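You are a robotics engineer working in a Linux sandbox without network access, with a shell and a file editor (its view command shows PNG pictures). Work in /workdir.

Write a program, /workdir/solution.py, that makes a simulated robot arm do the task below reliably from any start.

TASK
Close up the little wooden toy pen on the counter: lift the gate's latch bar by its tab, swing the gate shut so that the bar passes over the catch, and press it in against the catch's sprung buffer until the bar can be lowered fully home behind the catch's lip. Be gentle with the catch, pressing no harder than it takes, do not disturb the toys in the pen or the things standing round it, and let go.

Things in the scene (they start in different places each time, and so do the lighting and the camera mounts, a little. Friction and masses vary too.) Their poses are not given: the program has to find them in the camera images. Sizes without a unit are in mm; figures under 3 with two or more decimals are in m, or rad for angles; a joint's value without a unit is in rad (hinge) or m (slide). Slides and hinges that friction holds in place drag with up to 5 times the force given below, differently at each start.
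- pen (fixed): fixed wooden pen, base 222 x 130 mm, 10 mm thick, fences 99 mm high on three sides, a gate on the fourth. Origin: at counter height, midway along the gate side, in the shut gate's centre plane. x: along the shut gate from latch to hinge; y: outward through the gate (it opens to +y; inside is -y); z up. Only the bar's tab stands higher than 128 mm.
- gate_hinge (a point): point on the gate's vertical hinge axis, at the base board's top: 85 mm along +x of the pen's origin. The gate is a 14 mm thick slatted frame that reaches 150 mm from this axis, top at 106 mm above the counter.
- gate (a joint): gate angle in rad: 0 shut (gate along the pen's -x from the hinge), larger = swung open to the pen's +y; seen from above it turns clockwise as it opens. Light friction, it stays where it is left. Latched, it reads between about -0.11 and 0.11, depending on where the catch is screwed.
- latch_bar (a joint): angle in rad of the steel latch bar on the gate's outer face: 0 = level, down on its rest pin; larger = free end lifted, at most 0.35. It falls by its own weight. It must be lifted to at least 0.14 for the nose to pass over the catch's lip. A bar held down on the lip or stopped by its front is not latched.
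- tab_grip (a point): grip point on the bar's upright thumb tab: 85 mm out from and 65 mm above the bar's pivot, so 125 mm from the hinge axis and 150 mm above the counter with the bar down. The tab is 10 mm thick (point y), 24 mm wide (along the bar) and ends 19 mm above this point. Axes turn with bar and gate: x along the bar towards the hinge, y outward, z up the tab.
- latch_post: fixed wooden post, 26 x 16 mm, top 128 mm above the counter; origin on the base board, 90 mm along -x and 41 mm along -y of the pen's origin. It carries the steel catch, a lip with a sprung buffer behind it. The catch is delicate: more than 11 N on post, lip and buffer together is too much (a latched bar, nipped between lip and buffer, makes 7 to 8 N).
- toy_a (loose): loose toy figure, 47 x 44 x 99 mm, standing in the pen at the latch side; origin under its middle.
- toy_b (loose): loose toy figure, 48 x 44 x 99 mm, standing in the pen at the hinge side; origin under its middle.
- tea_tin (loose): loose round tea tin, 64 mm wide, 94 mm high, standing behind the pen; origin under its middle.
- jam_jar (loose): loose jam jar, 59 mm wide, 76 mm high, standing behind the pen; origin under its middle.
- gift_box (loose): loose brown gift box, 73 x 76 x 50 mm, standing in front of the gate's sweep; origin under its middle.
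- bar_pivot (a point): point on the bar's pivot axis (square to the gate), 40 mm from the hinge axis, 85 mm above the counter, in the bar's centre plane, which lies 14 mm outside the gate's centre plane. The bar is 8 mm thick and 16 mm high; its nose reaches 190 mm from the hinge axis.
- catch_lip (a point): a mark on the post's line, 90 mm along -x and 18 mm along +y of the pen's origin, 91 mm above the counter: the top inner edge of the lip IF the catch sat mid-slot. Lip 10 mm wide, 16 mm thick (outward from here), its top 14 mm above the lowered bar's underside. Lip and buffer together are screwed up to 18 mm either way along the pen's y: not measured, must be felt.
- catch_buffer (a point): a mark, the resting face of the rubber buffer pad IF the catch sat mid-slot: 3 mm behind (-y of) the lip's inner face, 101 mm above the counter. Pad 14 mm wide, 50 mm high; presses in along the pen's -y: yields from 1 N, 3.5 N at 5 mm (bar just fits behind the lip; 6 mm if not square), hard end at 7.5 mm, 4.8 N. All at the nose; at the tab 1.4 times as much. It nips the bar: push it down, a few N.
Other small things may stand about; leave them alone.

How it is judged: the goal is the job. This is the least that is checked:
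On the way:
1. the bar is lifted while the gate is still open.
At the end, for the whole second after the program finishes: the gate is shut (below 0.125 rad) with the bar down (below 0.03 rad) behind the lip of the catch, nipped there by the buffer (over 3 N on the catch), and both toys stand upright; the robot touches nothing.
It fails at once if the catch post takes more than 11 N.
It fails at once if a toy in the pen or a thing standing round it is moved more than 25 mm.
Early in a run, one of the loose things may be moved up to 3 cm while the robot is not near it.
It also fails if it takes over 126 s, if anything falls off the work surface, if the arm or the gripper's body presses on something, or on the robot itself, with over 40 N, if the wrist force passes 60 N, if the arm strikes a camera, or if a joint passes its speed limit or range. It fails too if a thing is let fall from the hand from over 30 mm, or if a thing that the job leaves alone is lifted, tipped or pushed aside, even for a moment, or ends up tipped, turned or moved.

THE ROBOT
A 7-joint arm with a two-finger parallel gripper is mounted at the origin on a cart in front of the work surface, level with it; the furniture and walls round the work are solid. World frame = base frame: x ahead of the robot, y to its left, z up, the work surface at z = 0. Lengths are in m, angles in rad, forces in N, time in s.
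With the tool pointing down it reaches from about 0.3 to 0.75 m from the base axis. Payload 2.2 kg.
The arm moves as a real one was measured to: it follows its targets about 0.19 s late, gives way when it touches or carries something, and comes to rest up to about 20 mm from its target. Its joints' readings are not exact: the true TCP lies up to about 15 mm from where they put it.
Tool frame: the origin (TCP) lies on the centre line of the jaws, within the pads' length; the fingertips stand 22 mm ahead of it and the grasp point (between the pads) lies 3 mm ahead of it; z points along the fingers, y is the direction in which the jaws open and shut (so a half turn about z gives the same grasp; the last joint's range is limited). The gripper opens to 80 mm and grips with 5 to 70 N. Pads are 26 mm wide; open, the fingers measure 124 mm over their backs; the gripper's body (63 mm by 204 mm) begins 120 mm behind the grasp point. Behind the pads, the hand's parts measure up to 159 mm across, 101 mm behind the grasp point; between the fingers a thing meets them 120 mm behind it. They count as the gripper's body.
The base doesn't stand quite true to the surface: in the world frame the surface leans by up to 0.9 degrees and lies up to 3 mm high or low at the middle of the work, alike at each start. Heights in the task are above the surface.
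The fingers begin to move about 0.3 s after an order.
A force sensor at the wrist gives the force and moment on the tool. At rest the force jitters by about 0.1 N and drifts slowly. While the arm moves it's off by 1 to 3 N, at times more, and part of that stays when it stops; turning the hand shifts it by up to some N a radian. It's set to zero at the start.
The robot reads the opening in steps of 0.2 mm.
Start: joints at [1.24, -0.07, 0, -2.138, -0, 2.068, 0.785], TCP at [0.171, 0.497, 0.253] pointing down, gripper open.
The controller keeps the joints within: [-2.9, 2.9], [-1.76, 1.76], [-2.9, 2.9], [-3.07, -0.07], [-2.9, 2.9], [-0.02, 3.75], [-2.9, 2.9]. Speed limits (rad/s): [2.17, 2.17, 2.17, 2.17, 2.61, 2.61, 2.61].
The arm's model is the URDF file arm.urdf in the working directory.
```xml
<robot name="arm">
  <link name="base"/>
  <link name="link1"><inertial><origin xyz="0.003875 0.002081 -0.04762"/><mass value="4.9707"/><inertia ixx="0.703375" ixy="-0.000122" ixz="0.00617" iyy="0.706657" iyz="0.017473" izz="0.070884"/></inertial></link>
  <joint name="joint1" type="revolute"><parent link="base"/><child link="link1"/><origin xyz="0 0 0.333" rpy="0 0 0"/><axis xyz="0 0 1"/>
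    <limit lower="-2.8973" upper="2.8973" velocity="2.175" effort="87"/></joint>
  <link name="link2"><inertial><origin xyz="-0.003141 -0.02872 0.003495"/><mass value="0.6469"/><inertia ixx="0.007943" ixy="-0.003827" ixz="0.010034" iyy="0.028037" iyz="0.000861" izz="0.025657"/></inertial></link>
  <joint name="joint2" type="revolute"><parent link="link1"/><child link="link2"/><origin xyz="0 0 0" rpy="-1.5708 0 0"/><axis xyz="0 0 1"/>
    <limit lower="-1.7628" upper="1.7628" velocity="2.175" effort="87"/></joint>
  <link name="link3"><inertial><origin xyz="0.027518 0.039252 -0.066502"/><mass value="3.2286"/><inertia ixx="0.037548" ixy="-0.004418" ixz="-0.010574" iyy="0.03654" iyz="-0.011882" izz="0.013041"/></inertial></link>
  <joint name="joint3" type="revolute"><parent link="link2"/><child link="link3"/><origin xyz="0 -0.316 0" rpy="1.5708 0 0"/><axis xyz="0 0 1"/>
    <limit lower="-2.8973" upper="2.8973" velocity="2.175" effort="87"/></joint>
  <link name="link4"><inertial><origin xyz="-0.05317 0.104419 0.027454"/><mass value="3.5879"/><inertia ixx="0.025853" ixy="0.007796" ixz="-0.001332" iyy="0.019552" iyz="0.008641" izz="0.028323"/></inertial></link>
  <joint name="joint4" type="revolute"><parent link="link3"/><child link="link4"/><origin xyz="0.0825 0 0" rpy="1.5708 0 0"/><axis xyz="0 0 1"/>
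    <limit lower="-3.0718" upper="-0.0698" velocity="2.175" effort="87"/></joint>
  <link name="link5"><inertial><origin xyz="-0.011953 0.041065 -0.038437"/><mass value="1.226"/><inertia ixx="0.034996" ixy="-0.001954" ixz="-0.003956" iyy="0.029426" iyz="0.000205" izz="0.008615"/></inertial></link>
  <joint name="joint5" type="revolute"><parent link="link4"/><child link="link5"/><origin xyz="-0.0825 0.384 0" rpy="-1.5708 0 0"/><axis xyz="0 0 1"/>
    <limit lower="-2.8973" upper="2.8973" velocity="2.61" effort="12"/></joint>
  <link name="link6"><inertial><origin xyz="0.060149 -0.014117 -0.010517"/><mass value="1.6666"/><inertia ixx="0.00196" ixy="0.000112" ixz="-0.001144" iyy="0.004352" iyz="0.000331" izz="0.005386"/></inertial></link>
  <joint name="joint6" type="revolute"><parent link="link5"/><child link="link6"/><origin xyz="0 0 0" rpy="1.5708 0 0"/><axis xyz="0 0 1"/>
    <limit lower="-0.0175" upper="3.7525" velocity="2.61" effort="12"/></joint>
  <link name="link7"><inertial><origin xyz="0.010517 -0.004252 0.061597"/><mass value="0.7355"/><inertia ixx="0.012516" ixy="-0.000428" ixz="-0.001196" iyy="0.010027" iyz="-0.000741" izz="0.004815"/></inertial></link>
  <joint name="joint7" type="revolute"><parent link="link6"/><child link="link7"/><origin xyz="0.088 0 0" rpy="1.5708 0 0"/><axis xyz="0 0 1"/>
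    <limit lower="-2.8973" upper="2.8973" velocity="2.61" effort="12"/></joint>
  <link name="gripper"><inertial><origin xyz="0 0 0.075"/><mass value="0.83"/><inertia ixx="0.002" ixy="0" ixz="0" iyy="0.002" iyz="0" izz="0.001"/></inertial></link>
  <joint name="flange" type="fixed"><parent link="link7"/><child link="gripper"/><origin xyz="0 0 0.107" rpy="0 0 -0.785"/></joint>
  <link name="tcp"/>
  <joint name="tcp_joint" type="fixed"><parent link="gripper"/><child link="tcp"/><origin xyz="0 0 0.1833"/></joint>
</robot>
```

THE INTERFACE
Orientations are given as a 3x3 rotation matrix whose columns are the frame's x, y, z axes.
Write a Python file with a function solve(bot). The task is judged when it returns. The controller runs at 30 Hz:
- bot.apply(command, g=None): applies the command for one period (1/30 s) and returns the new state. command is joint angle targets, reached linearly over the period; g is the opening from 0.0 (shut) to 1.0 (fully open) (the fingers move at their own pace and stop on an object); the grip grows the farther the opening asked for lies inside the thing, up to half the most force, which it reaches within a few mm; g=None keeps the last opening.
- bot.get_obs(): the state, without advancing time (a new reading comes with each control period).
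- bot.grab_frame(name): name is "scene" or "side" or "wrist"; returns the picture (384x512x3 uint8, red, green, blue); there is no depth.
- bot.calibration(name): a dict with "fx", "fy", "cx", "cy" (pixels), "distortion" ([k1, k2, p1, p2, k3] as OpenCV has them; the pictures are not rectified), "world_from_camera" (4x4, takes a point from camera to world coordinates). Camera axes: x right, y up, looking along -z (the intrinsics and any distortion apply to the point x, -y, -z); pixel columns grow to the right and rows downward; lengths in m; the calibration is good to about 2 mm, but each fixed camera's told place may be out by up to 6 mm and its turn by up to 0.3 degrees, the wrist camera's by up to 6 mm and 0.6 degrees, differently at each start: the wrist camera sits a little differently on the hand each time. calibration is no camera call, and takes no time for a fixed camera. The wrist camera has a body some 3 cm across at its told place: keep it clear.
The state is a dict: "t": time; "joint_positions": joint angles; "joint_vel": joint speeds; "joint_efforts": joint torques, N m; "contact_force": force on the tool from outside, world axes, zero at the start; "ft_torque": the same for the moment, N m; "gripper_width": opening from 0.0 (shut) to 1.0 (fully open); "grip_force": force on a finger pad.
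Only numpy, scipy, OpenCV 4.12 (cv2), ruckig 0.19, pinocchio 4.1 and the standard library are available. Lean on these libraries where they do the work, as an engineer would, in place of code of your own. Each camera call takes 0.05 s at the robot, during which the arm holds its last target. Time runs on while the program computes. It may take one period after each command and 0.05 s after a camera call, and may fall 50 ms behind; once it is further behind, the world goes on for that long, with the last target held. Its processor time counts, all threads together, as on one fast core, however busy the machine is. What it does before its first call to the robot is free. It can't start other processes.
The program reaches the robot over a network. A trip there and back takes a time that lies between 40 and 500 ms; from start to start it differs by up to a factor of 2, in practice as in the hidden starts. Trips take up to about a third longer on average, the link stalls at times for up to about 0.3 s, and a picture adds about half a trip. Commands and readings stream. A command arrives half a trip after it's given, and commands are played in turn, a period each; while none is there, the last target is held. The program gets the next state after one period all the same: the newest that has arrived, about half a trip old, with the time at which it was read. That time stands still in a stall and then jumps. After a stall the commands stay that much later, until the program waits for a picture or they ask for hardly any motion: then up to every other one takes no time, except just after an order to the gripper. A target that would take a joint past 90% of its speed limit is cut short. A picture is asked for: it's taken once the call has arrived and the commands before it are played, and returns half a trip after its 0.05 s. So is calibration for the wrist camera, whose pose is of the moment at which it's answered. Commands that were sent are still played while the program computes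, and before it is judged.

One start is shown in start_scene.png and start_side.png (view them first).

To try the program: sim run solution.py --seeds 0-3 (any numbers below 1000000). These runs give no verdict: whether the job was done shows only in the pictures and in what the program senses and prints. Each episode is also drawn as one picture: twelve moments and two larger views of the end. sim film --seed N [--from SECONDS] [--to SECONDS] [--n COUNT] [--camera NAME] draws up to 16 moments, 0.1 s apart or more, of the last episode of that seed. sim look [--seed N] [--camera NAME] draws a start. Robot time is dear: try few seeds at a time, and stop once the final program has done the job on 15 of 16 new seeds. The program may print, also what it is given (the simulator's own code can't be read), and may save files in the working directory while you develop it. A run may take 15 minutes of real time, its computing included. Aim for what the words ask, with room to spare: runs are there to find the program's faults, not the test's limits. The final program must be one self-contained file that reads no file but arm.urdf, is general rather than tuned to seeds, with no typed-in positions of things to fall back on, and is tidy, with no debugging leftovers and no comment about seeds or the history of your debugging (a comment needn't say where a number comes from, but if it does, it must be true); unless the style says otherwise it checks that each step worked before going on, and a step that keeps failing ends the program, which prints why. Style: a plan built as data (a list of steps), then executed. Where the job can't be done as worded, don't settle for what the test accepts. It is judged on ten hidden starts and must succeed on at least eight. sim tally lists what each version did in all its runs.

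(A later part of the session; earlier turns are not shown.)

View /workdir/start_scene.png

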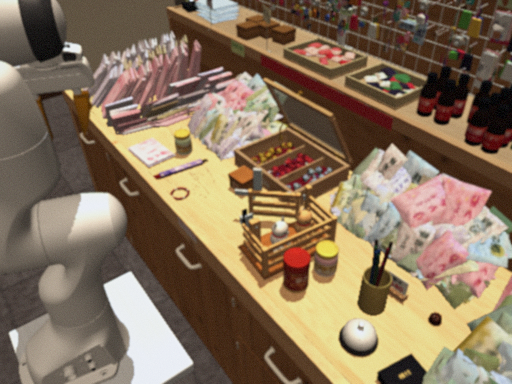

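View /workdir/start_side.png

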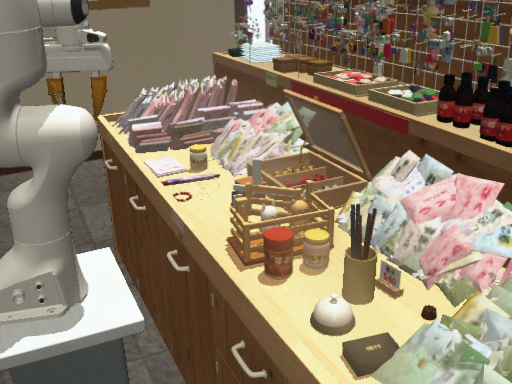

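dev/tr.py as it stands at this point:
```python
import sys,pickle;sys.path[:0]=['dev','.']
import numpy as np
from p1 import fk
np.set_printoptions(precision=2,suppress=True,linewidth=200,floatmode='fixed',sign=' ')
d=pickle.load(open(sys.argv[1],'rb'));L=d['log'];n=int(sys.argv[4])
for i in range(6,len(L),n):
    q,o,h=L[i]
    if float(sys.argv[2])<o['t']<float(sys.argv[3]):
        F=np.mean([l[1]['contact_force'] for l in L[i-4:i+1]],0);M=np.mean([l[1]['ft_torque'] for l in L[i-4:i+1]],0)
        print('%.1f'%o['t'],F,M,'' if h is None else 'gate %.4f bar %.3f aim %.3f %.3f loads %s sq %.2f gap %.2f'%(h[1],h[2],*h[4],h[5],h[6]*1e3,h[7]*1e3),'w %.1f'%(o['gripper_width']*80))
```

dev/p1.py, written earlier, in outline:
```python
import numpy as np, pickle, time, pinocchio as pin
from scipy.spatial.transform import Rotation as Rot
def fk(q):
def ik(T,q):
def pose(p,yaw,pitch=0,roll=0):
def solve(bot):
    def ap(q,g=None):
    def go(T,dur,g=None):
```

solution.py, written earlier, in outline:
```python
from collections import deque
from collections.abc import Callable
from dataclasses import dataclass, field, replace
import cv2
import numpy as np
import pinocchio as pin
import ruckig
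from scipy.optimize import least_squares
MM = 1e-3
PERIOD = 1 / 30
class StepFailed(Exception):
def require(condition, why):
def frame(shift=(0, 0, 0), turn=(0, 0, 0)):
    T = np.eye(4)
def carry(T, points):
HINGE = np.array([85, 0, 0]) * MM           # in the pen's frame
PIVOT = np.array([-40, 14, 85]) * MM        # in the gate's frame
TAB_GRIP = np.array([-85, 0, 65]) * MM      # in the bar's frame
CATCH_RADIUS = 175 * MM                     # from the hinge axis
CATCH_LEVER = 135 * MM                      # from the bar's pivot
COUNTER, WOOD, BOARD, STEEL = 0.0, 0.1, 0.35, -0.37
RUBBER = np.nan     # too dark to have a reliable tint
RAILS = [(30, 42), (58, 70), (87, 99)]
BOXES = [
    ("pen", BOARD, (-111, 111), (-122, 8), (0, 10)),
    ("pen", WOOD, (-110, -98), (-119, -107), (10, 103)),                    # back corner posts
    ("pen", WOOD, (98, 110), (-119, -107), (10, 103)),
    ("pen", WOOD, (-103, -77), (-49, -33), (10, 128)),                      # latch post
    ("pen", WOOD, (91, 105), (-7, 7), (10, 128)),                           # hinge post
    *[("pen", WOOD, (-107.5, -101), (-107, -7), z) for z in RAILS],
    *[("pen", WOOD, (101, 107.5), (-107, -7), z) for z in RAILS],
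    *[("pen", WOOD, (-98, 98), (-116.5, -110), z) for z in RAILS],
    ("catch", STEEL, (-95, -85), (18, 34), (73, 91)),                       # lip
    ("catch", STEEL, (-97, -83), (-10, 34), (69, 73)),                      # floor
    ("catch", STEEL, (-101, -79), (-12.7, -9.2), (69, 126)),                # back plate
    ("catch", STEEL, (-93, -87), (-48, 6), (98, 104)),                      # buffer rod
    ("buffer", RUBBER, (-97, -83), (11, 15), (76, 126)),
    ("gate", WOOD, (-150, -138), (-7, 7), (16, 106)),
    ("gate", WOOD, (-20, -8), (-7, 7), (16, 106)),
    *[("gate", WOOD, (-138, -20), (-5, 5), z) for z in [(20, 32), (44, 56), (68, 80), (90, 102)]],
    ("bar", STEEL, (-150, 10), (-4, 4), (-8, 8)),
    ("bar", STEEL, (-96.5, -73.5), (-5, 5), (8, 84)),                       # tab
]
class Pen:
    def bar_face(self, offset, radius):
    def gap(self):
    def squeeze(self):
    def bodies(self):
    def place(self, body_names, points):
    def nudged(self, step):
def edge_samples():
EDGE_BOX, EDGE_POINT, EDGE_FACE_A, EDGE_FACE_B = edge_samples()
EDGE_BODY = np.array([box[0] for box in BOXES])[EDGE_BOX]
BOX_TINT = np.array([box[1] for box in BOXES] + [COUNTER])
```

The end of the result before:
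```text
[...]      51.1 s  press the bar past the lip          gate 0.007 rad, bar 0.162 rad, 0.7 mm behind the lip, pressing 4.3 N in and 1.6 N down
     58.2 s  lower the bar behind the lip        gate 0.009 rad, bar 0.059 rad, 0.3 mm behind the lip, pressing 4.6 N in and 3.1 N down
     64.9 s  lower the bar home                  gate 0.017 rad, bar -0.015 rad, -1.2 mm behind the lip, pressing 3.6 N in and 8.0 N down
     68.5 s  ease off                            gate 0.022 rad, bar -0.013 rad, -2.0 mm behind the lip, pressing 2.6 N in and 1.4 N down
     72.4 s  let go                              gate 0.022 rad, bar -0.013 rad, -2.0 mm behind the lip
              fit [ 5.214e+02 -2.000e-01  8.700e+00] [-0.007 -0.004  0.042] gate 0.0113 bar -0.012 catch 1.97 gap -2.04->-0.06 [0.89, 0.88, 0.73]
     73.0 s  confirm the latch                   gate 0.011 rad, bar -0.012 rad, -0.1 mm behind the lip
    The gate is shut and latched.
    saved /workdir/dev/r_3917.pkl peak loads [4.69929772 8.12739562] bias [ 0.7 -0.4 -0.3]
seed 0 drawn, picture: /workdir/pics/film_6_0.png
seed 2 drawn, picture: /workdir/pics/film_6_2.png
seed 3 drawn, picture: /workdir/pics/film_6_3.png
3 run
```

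```bash
cd /workdir; sed -i 's/,F,M,/,F,/' dev/tr.py; python dev/tr.py dev/r_3760.pkl 33 73 12; python dev/tr.py dev/r_4683.pkl 50 73 15; sim film --seed 2 --from 50 --to 76 --n 6 --camera side
```

View /workdir/pics/film_6_2.png

```text
33.3 [-0.75  6.58  0.72] gate 0.1363 bar 0.207 aim 0.128 0.209 loads [-0.04 -0.12] sq -3.14 gap -9.86 w 8.9
33.7 [-0.88  6.56  0.89] gate 0.1298 bar 0.207 aim 0.121 0.209 loads [-0.00 -0.21] sq -2.02 gap -8.66 w 8.9
34.1 [-0.71  6.53  0.88] gate 0.1234 bar 0.206 aim 0.114 0.209 loads [ 0.01  0.49] sq -0.93 gap -7.48 w 8.9
34.5 [-0.48  6.86  0.65] gate 0.1221 bar 0.206 aim 0.109 0.208 loads [ 0.62  0.78] sq -0.71 gap -7.24 w 8.9
34.9 [-0.48  7.00  0.61] gate 0.1208 bar 0.206 aim 0.106 0.208 loads [ 1.09  0.94] sq -0.48 gap -7.00 w 8.9
35.3 [-0.32  7.20  0.54] gate 0.1184 bar 0.206 aim 0.103 0.208 loads [ 1.37  1.05] sq -0.07 gap -6.55 w 8.9
35.8 [-0.16  7.37  0.44] gate 0.1160 bar 0.206 aim 0.101 0.208 loads [ 1.60  1.13] sq 0.34 gap -6.11 w 8.9
36.1 [-0.00  7.70  0.50] gate 0.1144 bar 0.206 aim 0.098 0.208 loads [ 1.84  1.55] sq 0.62 gap -5.81 w 8.9
36.5 [-0.14  7.87  0.37] gate 0.1119 bar 0.206 aim 0.096 0.208 loads [ 1.96  0.95] sq 1.04 gap -5.36 w 8.9
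38.3 [ 0.16  8.53  0.32] gate 0.1084 bar 0.206 aim 0.098 0.203 loads [ 2.48  1.08] sq 1.81 gap -4.54 w 8.9
38.8 [ 0.24  8.47  0.31] gate 0.1083 bar 0.206 aim 0.103 0.181 loads [ 2.40  1.28] sq 1.82 gap -4.53 w 8.9
39.1 [ 2.48  8.79 -1.10] gate 0.1034 bar 0.204 aim 0.104 0.168 loads [ 2.74  1.87] sq 2.67 gap -3.62 w 8.9
39.5 [ 2.64  8.96 -1.20] gate 0.0999 bar 0.191 aim 0.103 0.160 loads [ 2.96  2.35] sq 3.27 gap -2.97 w 8.9
40.0 [ 2.63  9.23 -1.03] gate 0.0986 bar 0.179 aim 0.101 0.155 loads [ 3.15  2.01] sq 3.48 gap -2.75 w 9.1
40.4 [ 2.92  9.11 -0.88] gate 0.0971 bar 0.170 aim 0.099 0.152 loads [ 3.26  2.20] sq 3.74 gap -2.46 w 9.1
41.9 [ 3.12  9.35 -0.73] gate 0.0960 bar 0.162 aim 0.099 0.152 loads [ 3.50  2.32] sq 3.93 gap -2.26 w 9.1
42.3 [ 3.11  9.29 -0.72] gate 0.0941 bar 0.162 aim 0.090 0.156 loads [ 3.46  2.50] sq 4.32 gap -1.85 w 9.1
42.7 [ 3.05  9.27 -0.58] gate 0.0941 bar 0.162 aim 0.086 0.159 loads [ 3.46  2.61] sq 4.33 gap -1.83 w 9.1
43.1 [ 2.59  9.27 -0.40] gate 0.0931 bar 0.161 aim 0.083 0.160 loads [ 3.49  2.41] sq 4.49 gap -1.66 w 9.1
43.5 [ 2.31  9.32 -0.01] gate 0.0928 bar 0.162 aim 0.082 0.161 loads [ 3.54  2.44] sq 4.54 gap -1.61 w 9.1
43.8 [ 2.10  9.35  0.34] gate 0.0924 bar 0.162 aim 0.080 0.161 loads [ 3.63  2.69] sq 4.61 gap -1.54 w 8.9
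44.3 [ 1.97  9.33  0.39] gate 0.0920 bar 0.161 aim 0.080 0.161 loads [ 3.64  2.68] sq 4.68 gap -1.46 w 8.9
44.7 [ 1.91  9.33  0.44] gate 0.0915 bar 0.161 aim 0.079 0.161 loads [ 3.65  2.49] sq 4.77 gap -1.36 w 8.9
45.1 [ 2.02  9.30  0.37] gate 0.0912 bar 0.161 aim 0.079 0.161 loads [ 3.78  2.44] sq 4.82 gap -1.31 w 8.9
45.5 [ 2.12  9.42  0.30] gate 0.0906 bar 0.161 aim 0.078 0.161 loads [ 3.84  2.48] sq 4.93 gap -1.19 w 8.9
45.9 [ 2.23  9.34  0.15] gate 0.0899 bar 0.160 aim 0.077 0.161 loads [ 3.84  2.35] sq 5.04 gap -1.07 w 8.9
46.3 [ 2.44  9.35  0.08] gate 0.0892 bar 0.160 aim 0.077 0.160 loads [ 3.89  2.49] sq 5.16 gap -0.94 w 8.9
46.6 [ 2.59  9.42 -0.15] gate 0.0885 bar 0.160 aim 0.076 0.160 loads [ 3.98  2.58] sq 5.27 gap -0.82 w 8.9
47.1 [ 2.81  9.72 -0.11] gate 0.0875 bar 0.160 aim 0.075 0.160 loads [ 4.13  2.77] sq 5.45 gap -0.63 w 8.9
47.5 [ 2.81  9.73 -0.26] gate 0.0857 bar 0.160 aim 0.074 0.160 loads [ 4.16  2.50] sq 5.75 gap -0.31 w 8.9
47.9 [ 2.97 10.00 -0.27] gate 0.0844 bar 0.160 aim 0.073 0.160 loads [ 4.35  2.58] sq 5.97 gap -0.07 w 8.9
48.3 [ 3.11 10.16 -0.44] gate 0.0834 bar 0.159 aim 0.072 0.160 loads [ 4.46  2.83] sq 6.14 gap 0.11 w 8.9
49.1 [ 3.31 10.48 -0.46] gate 0.0818 bar 0.159 aim 0.071 0.160 loads [ 4.59  2.96] sq 6.41 gap 0.40 w 9.1
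50.1 [ 3.31 10.60 -0.60] gate 0.0812 bar 0.159 aim 0.075 0.151 loads [ 4.79  2.49] sq 6.51 gap 0.51 w 9.1
50.5 [ 3.78 10.62 -0.82] gate 0.0812 bar 0.159 aim 0.078 0.144 loads [ 4.81  2.52] sq 6.52 gap 0.52 w 9.1
50.9 [ 4.04 10.92 -0.87] gate 0.0779 bar 0.156 aim 0.078 0.139 loads [ 4.92  3.28] sq 7.07 gap 1.11 w 9.1
51.3 [ 4.25 11.76 -0.78] gate 0.0757 bar 0.152 aim 0.078 0.135 loads [ 5.39  3.58] sq 7.45 gap 1.52 w 9.1
51.7 [ 4.34 11.79 -0.18] gate 0.0761 bar 0.147 aim 0.087 0.140 loads [ 5.71  4.12] sq 7.38 gap 1.44 w 9.1
52.1 [ 4.41 11.77 -0.46] gate 0.0763 bar 0.143 aim 0.093 0.141 loads [ 5.67  3.55] sq 7.34 gap 1.40 w 9.1
52.5 [ 4.38 11.82 -0.42] gate 0.0763 bar 0.143 aim 0.095 0.141 loads [ 5.63  3.59] sq 7.35 gap 1.41 w 9.1
52.9 [ 4.41 11.71 -0.44] gate 0.0760 bar 0.143 aim 0.096 0.140 loads [ 5.67  3.65] sq 7.40 gap 1.46 w 9.1
53.3 [ 4.38 11.47 -0.47] gate 0.0763 bar 0.143 aim 0.095 0.138 loads [ 5.52  3.58] sq 7.34 gap 1.40 w 9.1
53.7 [ 4.39 11.22 -0.50] gate 0.0766 bar 0.143 aim 0.092 0.134 loads [ 5.42  3.55] sq 7.30 gap 1.36 w 9.1
54.1 [ 4.15 10.85 -0.30] gate 0.0771 bar 0.143 aim 0.086 0.128 loads [ 5.11  3.59] sq 7.21 gap 1.26 w 9.1
54.5 [  3.72  10.42   0.14] gate 0.0774 bar 0.139 aim 0.082 0.123 loads [ 4.64  3.51] sq 7.17 gap 1.21 w 9.1
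54.9 [  3.67  10.37   0.05] gate 0.0773 bar 0.134 aim 0.080 0.118 loads [ 4.80  3.32] sq 7.17 gap 1.21 w 9.1
55.3 [  3.59  10.39   0.36] gate 0.0781 bar 0.128 aim 0.079 0.112 loads [ 4.93  2.97] sq 7.04 gap 1.07 w 9.1
55.7 [  3.79  10.57   0.34] gate 0.0785 bar 0.123 aim 0.079 0.107 loads [ 5.21  3.33] sq 6.97 gap 1.00 w 9.1
56.1 [  3.85  10.58   0.61] gate 0.0787 bar 0.115 aim 0.081 0.104 loads [ 5.42  3.71] sq 6.95 gap 0.98 w 9.1
56.5 [  4.02  10.90   0.44] gate 0.0787 bar 0.111 aim 0.087 0.104 loads [ 5.60  3.70] sq 6.94 gap 0.97 w 9.1
56.9 [  4.16  10.87   0.46] gate 0.0788 bar 0.109 aim 0.093 0.105 loads [ 5.66  3.74] sq 6.91 gap 0.94 w 9.1
57.3 [  4.19  10.82   0.53] gate 0.0789 bar 0.109 aim 0.097 0.106 loads [ 5.71  4.15] sq 6.91 gap 0.93 w 9.1
57.7 [  4.21  10.72   0.54] gate 0.0788 bar 0.109 aim 0.098 0.106 loads [ 5.64  4.11] sq 6.93 gap 0.96 w 9.1
58.1 [ 4.07 10.53 -0.14] gate 0.0791 bar 0.109 aim 0.097 0.104 loads [ 5.50  3.57] sq 6.87 gap 0.89 w 9.1
58.5 [  4.15  10.04   0.23] gate 0.0794 bar 0.108 aim 0.093 0.098 loads [ 5.25  3.57] sq 6.82 gap 0.84 w 9.1
58.9 [ 3.43  9.51  1.01] gate 0.0798 bar 0.106 aim 0.087 0.091 loads [ 4.54  3.11] sq 6.74 gap 0.76 w 9.1
59.3 [ 3.37  9.55  0.91] gate 0.0802 bar 0.100 aim 0.084 0.085 loads [ 4.84  3.29] sq 6.68 gap 0.68 w 9.1
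59.7 [ 3.55  9.33  1.10] gate 0.0806 bar 0.093 aim 0.082 0.079 loads [ 5.02  3.69] sq 6.61 gap 0.62 w 9.1
60.1 [ 3.32  9.56  1.23] gate 0.0812 bar 0.087 aim 0.082 0.073 loads [ 5.25  3.37] sq 6.51 gap 0.51 w 9.1
60.5 [ 3.38  9.50  1.55] gate 0.0814 bar 0.081 aim 0.083 0.068 loads [ 5.35  3.24] sq 6.47 gap 0.47 w 9.1
60.9 [ 3.52  9.53  1.24] gate 0.0817 bar 0.074 aim 0.089 0.067 loads [ 5.55  3.56] sq 6.44 gap 0.43 w 9.1
61.3 [ 3.55  9.37  1.27] gate 0.0821 bar 0.070 aim 0.092 0.064 loads [ 5.45  3.56] sq 6.37 gap 0.36 w 9.1
61.7 [ 3.47  9.02  1.45] gate 0.0824 bar 0.070 aim 0.088 0.056 loads [ 4.96  3.62] sq 6.30 gap 0.29 w 9.1
62.1 [ 3.34  8.98  1.46] gate 0.0825 bar 0.066 aim 0.086 0.050 loads [ 4.83  3.59] sq 6.29 gap 0.27 w 9.1
62.5 [ 3.52  9.16  1.44] gate 0.0832 bar 0.058 aim 0.095 0.050 loads [ 5.25  3.81] sq 6.17 gap 0.15 w 9.1
62.9 [ 3.52  9.20  1.50] gate 0.0836 bar 0.051 aim 0.112 0.051 loads [ 5.42  4.05] sq 6.11 gap 0.07 w 9.1
63.3 [ 3.41  8.57  1.44] gate 0.0843 bar 0.049 aim 0.116 0.049 loads [ 4.26  2.68] sq 5.99 gap -0.05 w 9.1
63.7 [ 3.80  7.67  0.97] gate 0.0874 bar 0.050 aim 0.102 0.033 loads [ 3.09  3.23] sq 5.46 gap -0.62 w 9.1
64.1 [ 2.70  7.36  1.85] gate 0.0892 bar 0.047 aim 0.096 0.023 loads [ 2.90  3.32] sq 5.16 gap -0.95 w 9.1
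64.5 [ 2.76  7.49  1.98] gate 0.0900 bar 0.034 aim 0.093 0.014 loads [ 3.56  3.28] sq 5.02 gap -1.10 w 8.9
64.9 [ 2.74  7.68  2.15] gate 0.0905 bar 0.024 aim 0.092 0.004 loads [ 3.94  3.41] sq 4.92 gap -1.20 w 8.9
65.3 [ 2.50  8.00  1.99] gate 0.0910 bar 0.015 aim 0.094 -0.002 loads [ 4.32  2.64] sq 4.85 gap -1.28 w 8.9
65.7 [ 2.66  7.91  1.98] gate 0.0916 bar 0.003 aim 0.101 -0.003 loads [ 4.39  2.46] sq 4.75 gap -1.38 w 8.9
66.2 [ 3.15  7.72  1.92] gate 0.0920 bar 0.003 aim 0.105 -0.004 loads [ 4.24  3.86] sq 4.67 gap -1.47 w 8.9
66.5 [ 2.94  7.27  2.28] gate 0.0923 bar 0.003 aim 0.100 -0.017 loads [ 3.60  3.93] sq 4.63 gap -1.51 w 8.9
66.9 [ 2.92  7.18  2.86] gate 0.0928 bar 0.002 aim 0.097 -0.025 loads [ 3.49  5.06] sq 4.54 gap -1.61 w 8.9
67.8 [ 3.65  7.13  3.81] gate 0.0935 bar 0.001 aim 0.095 -0.028 loads [ 4.01  6.78] sq 4.42 gap -1.74 w 8.9
68.2 [ 3.90  7.14  4.16] gate 0.0939 bar 0.001 aim 0.100 -0.016 loads [ 4.37  8.61] sq 4.36 gap -1.81 w 8.9
68.6 [ 3.92  7.11  4.16] gate 0.0939 bar 0.001 aim 0.108 0.008 loads [ 4.37  8.68] sq 4.36 gap -1.81 w 8.9
69.0 [ 3.96  7.23  4.20] gate 0.0941 bar 0.001 aim 0.113 0.022 loads [ 4.19  8.61] sq 4.32 gap -1.85 w 8.9
69.4 [ 5.48  6.92  1.23] gate 0.0940 bar 0.001 aim 0.115 0.029 loads [ 4.21  7.29] sq 4.33 gap -1.84 w 8.9
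69.8 [ 4.43  5.79  0.84] gate 0.0954 bar 0.002 aim 0.113 0.033 loads [ 2.82  3.86] sq 4.10 gap -2.09 w 8.9
70.7 [ 3.52  5.85  0.08] gate 0.0960 bar 0.002 aim 0.109 0.034 loads [ 2.64  2.95] sq 4.00 gap -2.20 w 8.9
71.0 [ 3.52  5.80  0.14] gate 0.0971 bar 0.002 aim 0.109 0.034 loads [ 2.46  1.30] sq 3.80 gap -2.40 w 8.9
71.5 [ 2.91  5.04  0.26] gate 0.0971 bar 0.002 aim 0.109 0.034 loads [ 2.46  1.30] sq 3.80 gap -2.40 w 13.0
71.8 [-0.55  1.56  0.24] gate 0.0971 bar 0.002 aim 0.109 0.034 loads [ 2.46  1.30] sq 3.80 gap -2.40 w 48.5
72.6 [-0.44  1.58  0.29]  w 50.0
50.2 [-5.50  2.99  1.42] gate -0.0939 bar 0.161 aim -0.105 0.161 loads [ 4.13  1.88] sq 5.81 gap -0.35 w 8.4
50.7 [-5.50  3.18  1.37] gate -0.0953 bar 0.161 aim -0.107 0.161 loads [ 4.26  1.71] sq 6.08 gap -0.11 w 8.4
51.1 [-5.56  3.32  1.32] gate -0.0972 bar 0.161 aim -0.108 0.161 loads [ 4.49  1.62] sq 6.42 gap 0.21 w 8.4
52.6 [-5.47  3.65  1.16] gate -0.0989 bar 0.161 aim -0.108 0.160 loads [ 4.66  1.77] sq 6.67 gap 0.44 w 8.4
53.1 [-5.21  3.70  1.01] gate -0.0986 bar 0.161 aim -0.103 0.147 loads [ 4.66  1.79] sq 6.61 gap 0.39 w 8.4
53.6 [-4.23  3.95  0.38] gate -0.0998 bar 0.158 aim -0.101 0.141 loads [ 4.78  2.18] sq 6.83 gap 0.59 w 8.4
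54.1 [-4.12  4.03  0.64] gate -0.1005 bar 0.151 aim -0.101 0.135 loads [ 4.82  2.29] sq 6.96 gap 0.71 w 8.4
54.6 [-4.09  4.35  0.54] gate -0.1003 bar 0.145 aim -0.100 0.128 loads [ 4.95  2.48] sq 6.93 gap 0.69 w 8.4
55.1 [-4.27  4.30  0.55] gate -0.1000 bar 0.137 aim -0.100 0.121 loads [ 4.97  1.80] sq 6.87 gap 0.63 w 8.4
55.6 [-3.96  4.29  0.82] gate -0.0998 bar 0.129 aim -0.100 0.114 loads [ 5.01  2.61] sq 6.84 gap 0.60 w 8.4
56.1 [-3.94  4.20  0.90] gate -0.0995 bar 0.122 aim -0.100 0.107 loads [ 4.94  2.55] sq 6.78 gap 0.55 w 8.4
56.6 [-3.82  4.10  0.78] gate -0.0994 bar 0.113 aim -0.100 0.099 loads [ 4.92  2.67] sq 6.77 gap 0.53 w 8.4
57.1 [-4.23  4.34  1.06] gate -0.0990 bar 0.107 aim -0.099 0.092 loads [ 5.07  1.89] sq 6.69 gap 0.46 w 8.4
57.6 [-3.82  4.24  1.16] gate -0.0989 bar 0.098 aim -0.099 0.084 loads [ 5.06  2.70] sq 6.67 gap 0.44 w 8.4
58.1 [-3.82  4.48  1.03] gate -0.0982 bar 0.091 aim -0.097 0.078 loads [ 5.17  2.73] sq 6.54 gap 0.32 w 8.4
58.6 [-3.93  4.45  1.11] gate -0.0981 bar 0.083 aim -0.094 0.073 loads [ 5.23  2.44] sq 6.52 gap 0.30 w 8.4
59.1 [-3.82  4.58  1.03] gate -0.0975 bar 0.077 aim -0.088 0.072 loads [ 5.42  2.61] sq 6.41 gap 0.20 w 8.4
59.6 [-3.71  4.51  0.92] gate -0.0974 bar 0.075 aim -0.084 0.069 loads [ 5.35  2.57] sq 6.41 gap 0.20 w 8.4
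60.1 [-3.57  4.28  0.87] gate -0.0973 bar 0.073 aim -0.083 0.066 loads [ 5.28  2.85] sq 6.39 gap 0.18 w 8.4
60.6 [-3.80  4.11  1.01] gate -0.0968 bar 0.070 aim -0.087 0.060 loads [ 5.18  2.72] sq 6.29 gap 0.08 w 8.4
61.1 [-3.59  3.44  1.08] gate -0.0960 bar 0.064 aim -0.092 0.051 loads [ 4.80  3.07] sq 6.15 gap -0.05 w 8.4
61.6 [-3.77  3.53  1.14] gate -0.0955 bar 0.056 aim -0.081 0.051 loads [ 4.84  2.69] sq 6.04 gap -0.14 w 8.4
62.1 [-3.32  3.77  0.67] gate -0.0952 bar 0.051 aim -0.063 0.051 loads [ 5.05  2.78] sq 5.99 gap -0.19 w 8.4
62.6 [-3.32  3.50  0.75] gate -0.0949 bar 0.050 aim -0.054 0.051 loads [ 4.92  2.74] sq 5.93 gap -0.24 w 8.4
63.1 [-3.22  2.77  0.34] gate -0.0911 bar 0.051 aim -0.067 0.042 loads [ 4.09  2.17] sq 5.24 gap -0.89 w 8.7
63.6 [-4.18  2.05  1.68] gate -0.0884 bar 0.048 aim -0.079 0.027 loads [ 3.76  2.40] sq 4.75 gap -1.34 w 8.4
64.1 [-4.15  1.93  1.52] gate -0.0874 bar 0.034 aim -0.084 0.014 loads [ 3.87  2.26] sq 4.57 gap -1.51 w 8.4
64.6 [-4.31  1.90  1.79] gate -0.0862 bar 0.022 aim -0.085 0.002 loads [ 4.01  2.09] sq 4.36 gap -1.71 w 8.4
65.1 [-4.21  2.00  1.51] gate -0.0853 bar 0.008 aim -0.079 -0.002 loads [ 4.32  2.18] sq 4.20 gap -1.86 w 8.4
65.6 [-3.95  2.07  1.61] gate -0.0848 bar 0.001 aim -0.073 -0.005 loads [ 4.40  2.60] sq 4.09 gap -1.96 w 8.4
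66.1 [-3.84  1.79  1.44] gate -0.0844 bar -0.002 aim -0.072 -0.011 loads [ 4.18  2.60] sq 4.02 gap -2.02 w 8.4
66.6 [-4.00  1.58  1.81] gate -0.0843 bar -0.005 aim -0.077 -0.024 loads [ 4.05  2.76] sq 4.00 gap -2.04 w 8.4
67.1 [-3.40  1.69  2.12] gate -0.0835 bar -0.006 aim -0.076 -0.027 loads [ 4.41  5.07] sq 3.86 gap -2.17 w 8.4
68.1 [-2.73  1.56  2.77] gate -0.0830 bar -0.007 aim -0.070 -0.013 loads [ 4.39  6.98] sq 3.76 gap -2.26 w 8.4
68.6 [-2.68  1.45  2.72] gate -0.0825 bar -0.007 aim -0.064 0.010 loads [ 4.31  7.05] sq 3.69 gap -2.33 w 8.4
69.1 [-2.37  1.12  2.15] gate -0.0825 bar -0.007 aim -0.061 0.020 loads [ 3.70  6.48] sq 3.69 gap -2.33 w 8.4
69.6 [-1.63  0.87 -0.55] gate -0.0804 bar -0.006 aim -0.059 0.026 loads [ 3.55  3.89] sq 3.29 gap -2.70 w 8.4
70.6 [-2.63 -0.36 -0.96] gate -0.0795 bar -0.005 aim -0.058 0.024 loads [ 2.13  1.37] sq 3.14 gap -2.84 w 8.4
71.1 [-2.66 -0.46 -0.91] gate -0.0795 bar -0.005 aim -0.058 0.024 loads [ 2.13  1.37] sq 3.14 gap -2.84 w 8.4
71.6 [-4.99 -5.04  0.34] gate -0.0795 bar -0.005 aim -0.058 0.024 loads [ 2.13  1.37] sq 3.14 gap -2.84 w 41.4
72.4 [-5.04 -5.03  0.23]  w 50.0
72.9 [-5.06 -4.96  0.21]  w 50.0
picture: /workdir/pics/part_0_2.png
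```

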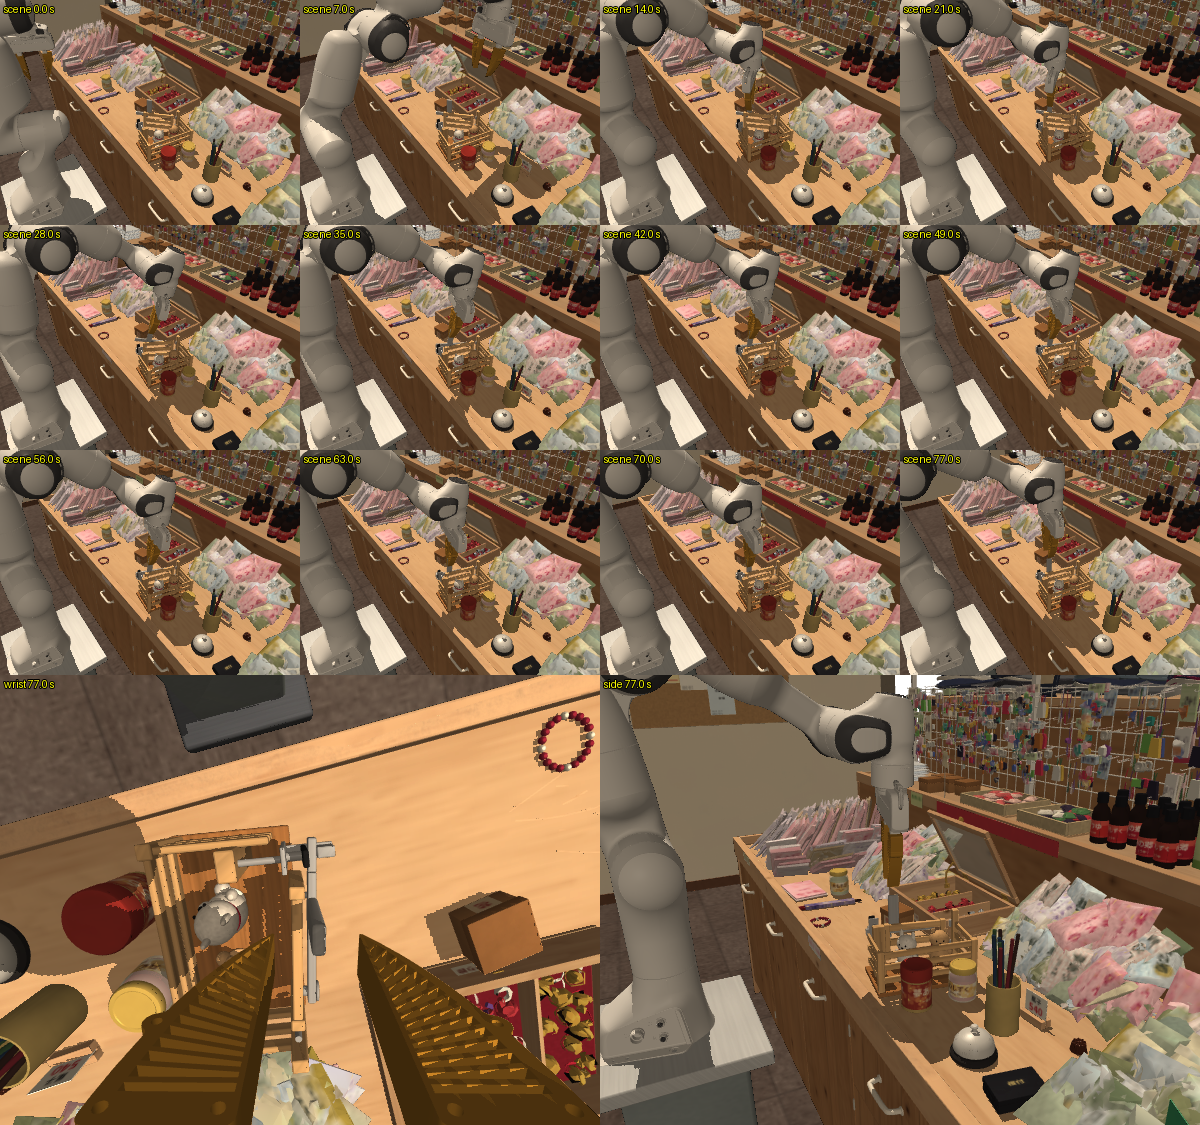

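```bash
cd /workdir; for s in $(seq 14 37); do sim look --seed $s --camera wrist; done | awk '{print $2}' >> dev/looks.txt
cat > dev/a8.py <<'E'
import sys,pickle,time;sys.path[:0]=['dev','.']
import solution as S,numpy as np,cv2
from p1 import fk
d0=pickle.load(open('dev/p0.pkl','rb'));lens=d0['wrist'][0]
mount=np.linalg.inv(fk(d0['obs']['joint_positions']))@lens['world_from_camera'];T=[]
for im in [cv2.imread(f.strip())[...,::-1] for f in open('dev/looks.txt')]:
    v=S.View(im,lens,np.eye(4),mount,.08)
    try:s=S.camera_shift(v,.08)
    except Exception as e:print(e);s=np.zeros(3)
    l=np.log(np.median(im[170:200,350:362].reshape(-1,3),0)+8);print((s*1e3).round(1),'cabinet y %.2f g %.2f'%(l[1]-l[2],2*l[1]-l[0]-l[2]))
    c=cv2.resize((v.colour-8).clip(0,255).astype('u1')[...,::-1],None,fx=3,fy=3)
    for sd in (-1,1):cv2.circle(c,tuple((v.project(S.finger_outline(.08,sd)[0]-s)*3+1).round().astype(int)),2,(255,255,0),-1)
    T.append(np.hstack([c[600:750,570:690],c[600:750,940:1080]]))
cv2.imwrite('dev/v.png',np.vstack([np.hstack(T[k:k+6]) for k in range(0,36,6)]))
E
python dev/a8.py
```

View /workdir/dev/v.png

```text
[ 3.8 -0.6  0.6] cabinet y 0.31 g 0.00
[0.7 0.2 2.2] cabinet y 0.32 g 0.02
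[-1.2  0.3 -2.2] cabinet y 0.31 g 0.00
[-3.8 -1.3 -1.7] cabinet y 0.35 g 0.01
[ 1.2 -1.4  3.7] cabinet y 0.34 g 0.05
[0.2 1.9 3.3] cabinet y 0.31 g -0.01
[2.1 1.8 1.3] cabinet y 0.36 g 0.00
[-0.4 -2.   3.2] cabinet y 0.30 g 0.00
[ 3.4  4.  -2.1] cabinet y 0.35 g 0.03
[ 4.2 -1.6 -0.5] cabinet y 0.30 g -0.02
[-0.6  0.8  1.8] cabinet y 0.31 g 0.01
[ 0.7 -3.1  2.3] cabinet y 0.32 g 0.03
[ 3.  -0.9  1.7] cabinet y 0.30 g -0.02
[-0.6  5.8  5.6] cabinet y 0.29 g 0.00
[3.6 1.2 4.4] cabinet y 0.29 g 0.00
[-2.5  1.2  2.5] cabinet y 0.34 g 0.01
[ 4.1 -0.5  3.3] cabinet y 0.34 g 0.02
[1.4 3.7 1.1] cabinet y 0.33 g 0.02
[0.7 0.2 2.2] cabinet y 0.33 g 0.01
[-1.2 -0.5  1.6] cabinet y 0.31 g -0.01
[ 2.3 -0.3 -1.1] cabinet y 0.33 g 0.01
[ 1.3 -0.4  5. ] cabinet y 0.35 g 0.00
[-4.5  5.1 -0.7] cabinet y 0.32 g 0.01
[2.5 4.  0.2] cabinet y 0.36 g 0.04
[5.2 1.8 2.4] cabinet y 0.30 g 0.01
[ 0.1 -3.6 -1.8] cabinet y 0.30 g -0.01
[-2.8  2.7 -1.5] cabinet y 0.30 g 0.01
[3.2 0.2 3. ] cabinet y 0.33 g 0.01
[ 3.4  0.6 -2.1] cabinet y 0.30 g 0.03
[-2.8 -4.4  1.2] cabinet y 0.32 g 0.01
[-0.1  1.2  3.2] cabinet y 0.33 g 0.03
[-5.9  0.2  0.2] cabinet y 0.33 g 0.04
[3.6 2.4 1.8] cabinet y 0.36 g 0.03
[ 3.  -0.3 -0.9] cabinet y 0.30 g -0.00
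[-0.5 -1.7 -2. ] cabinet y 0.34 g 0.00
[ 1.1  1.7 -1.6] cabinet y 0.32 g 0.02
```

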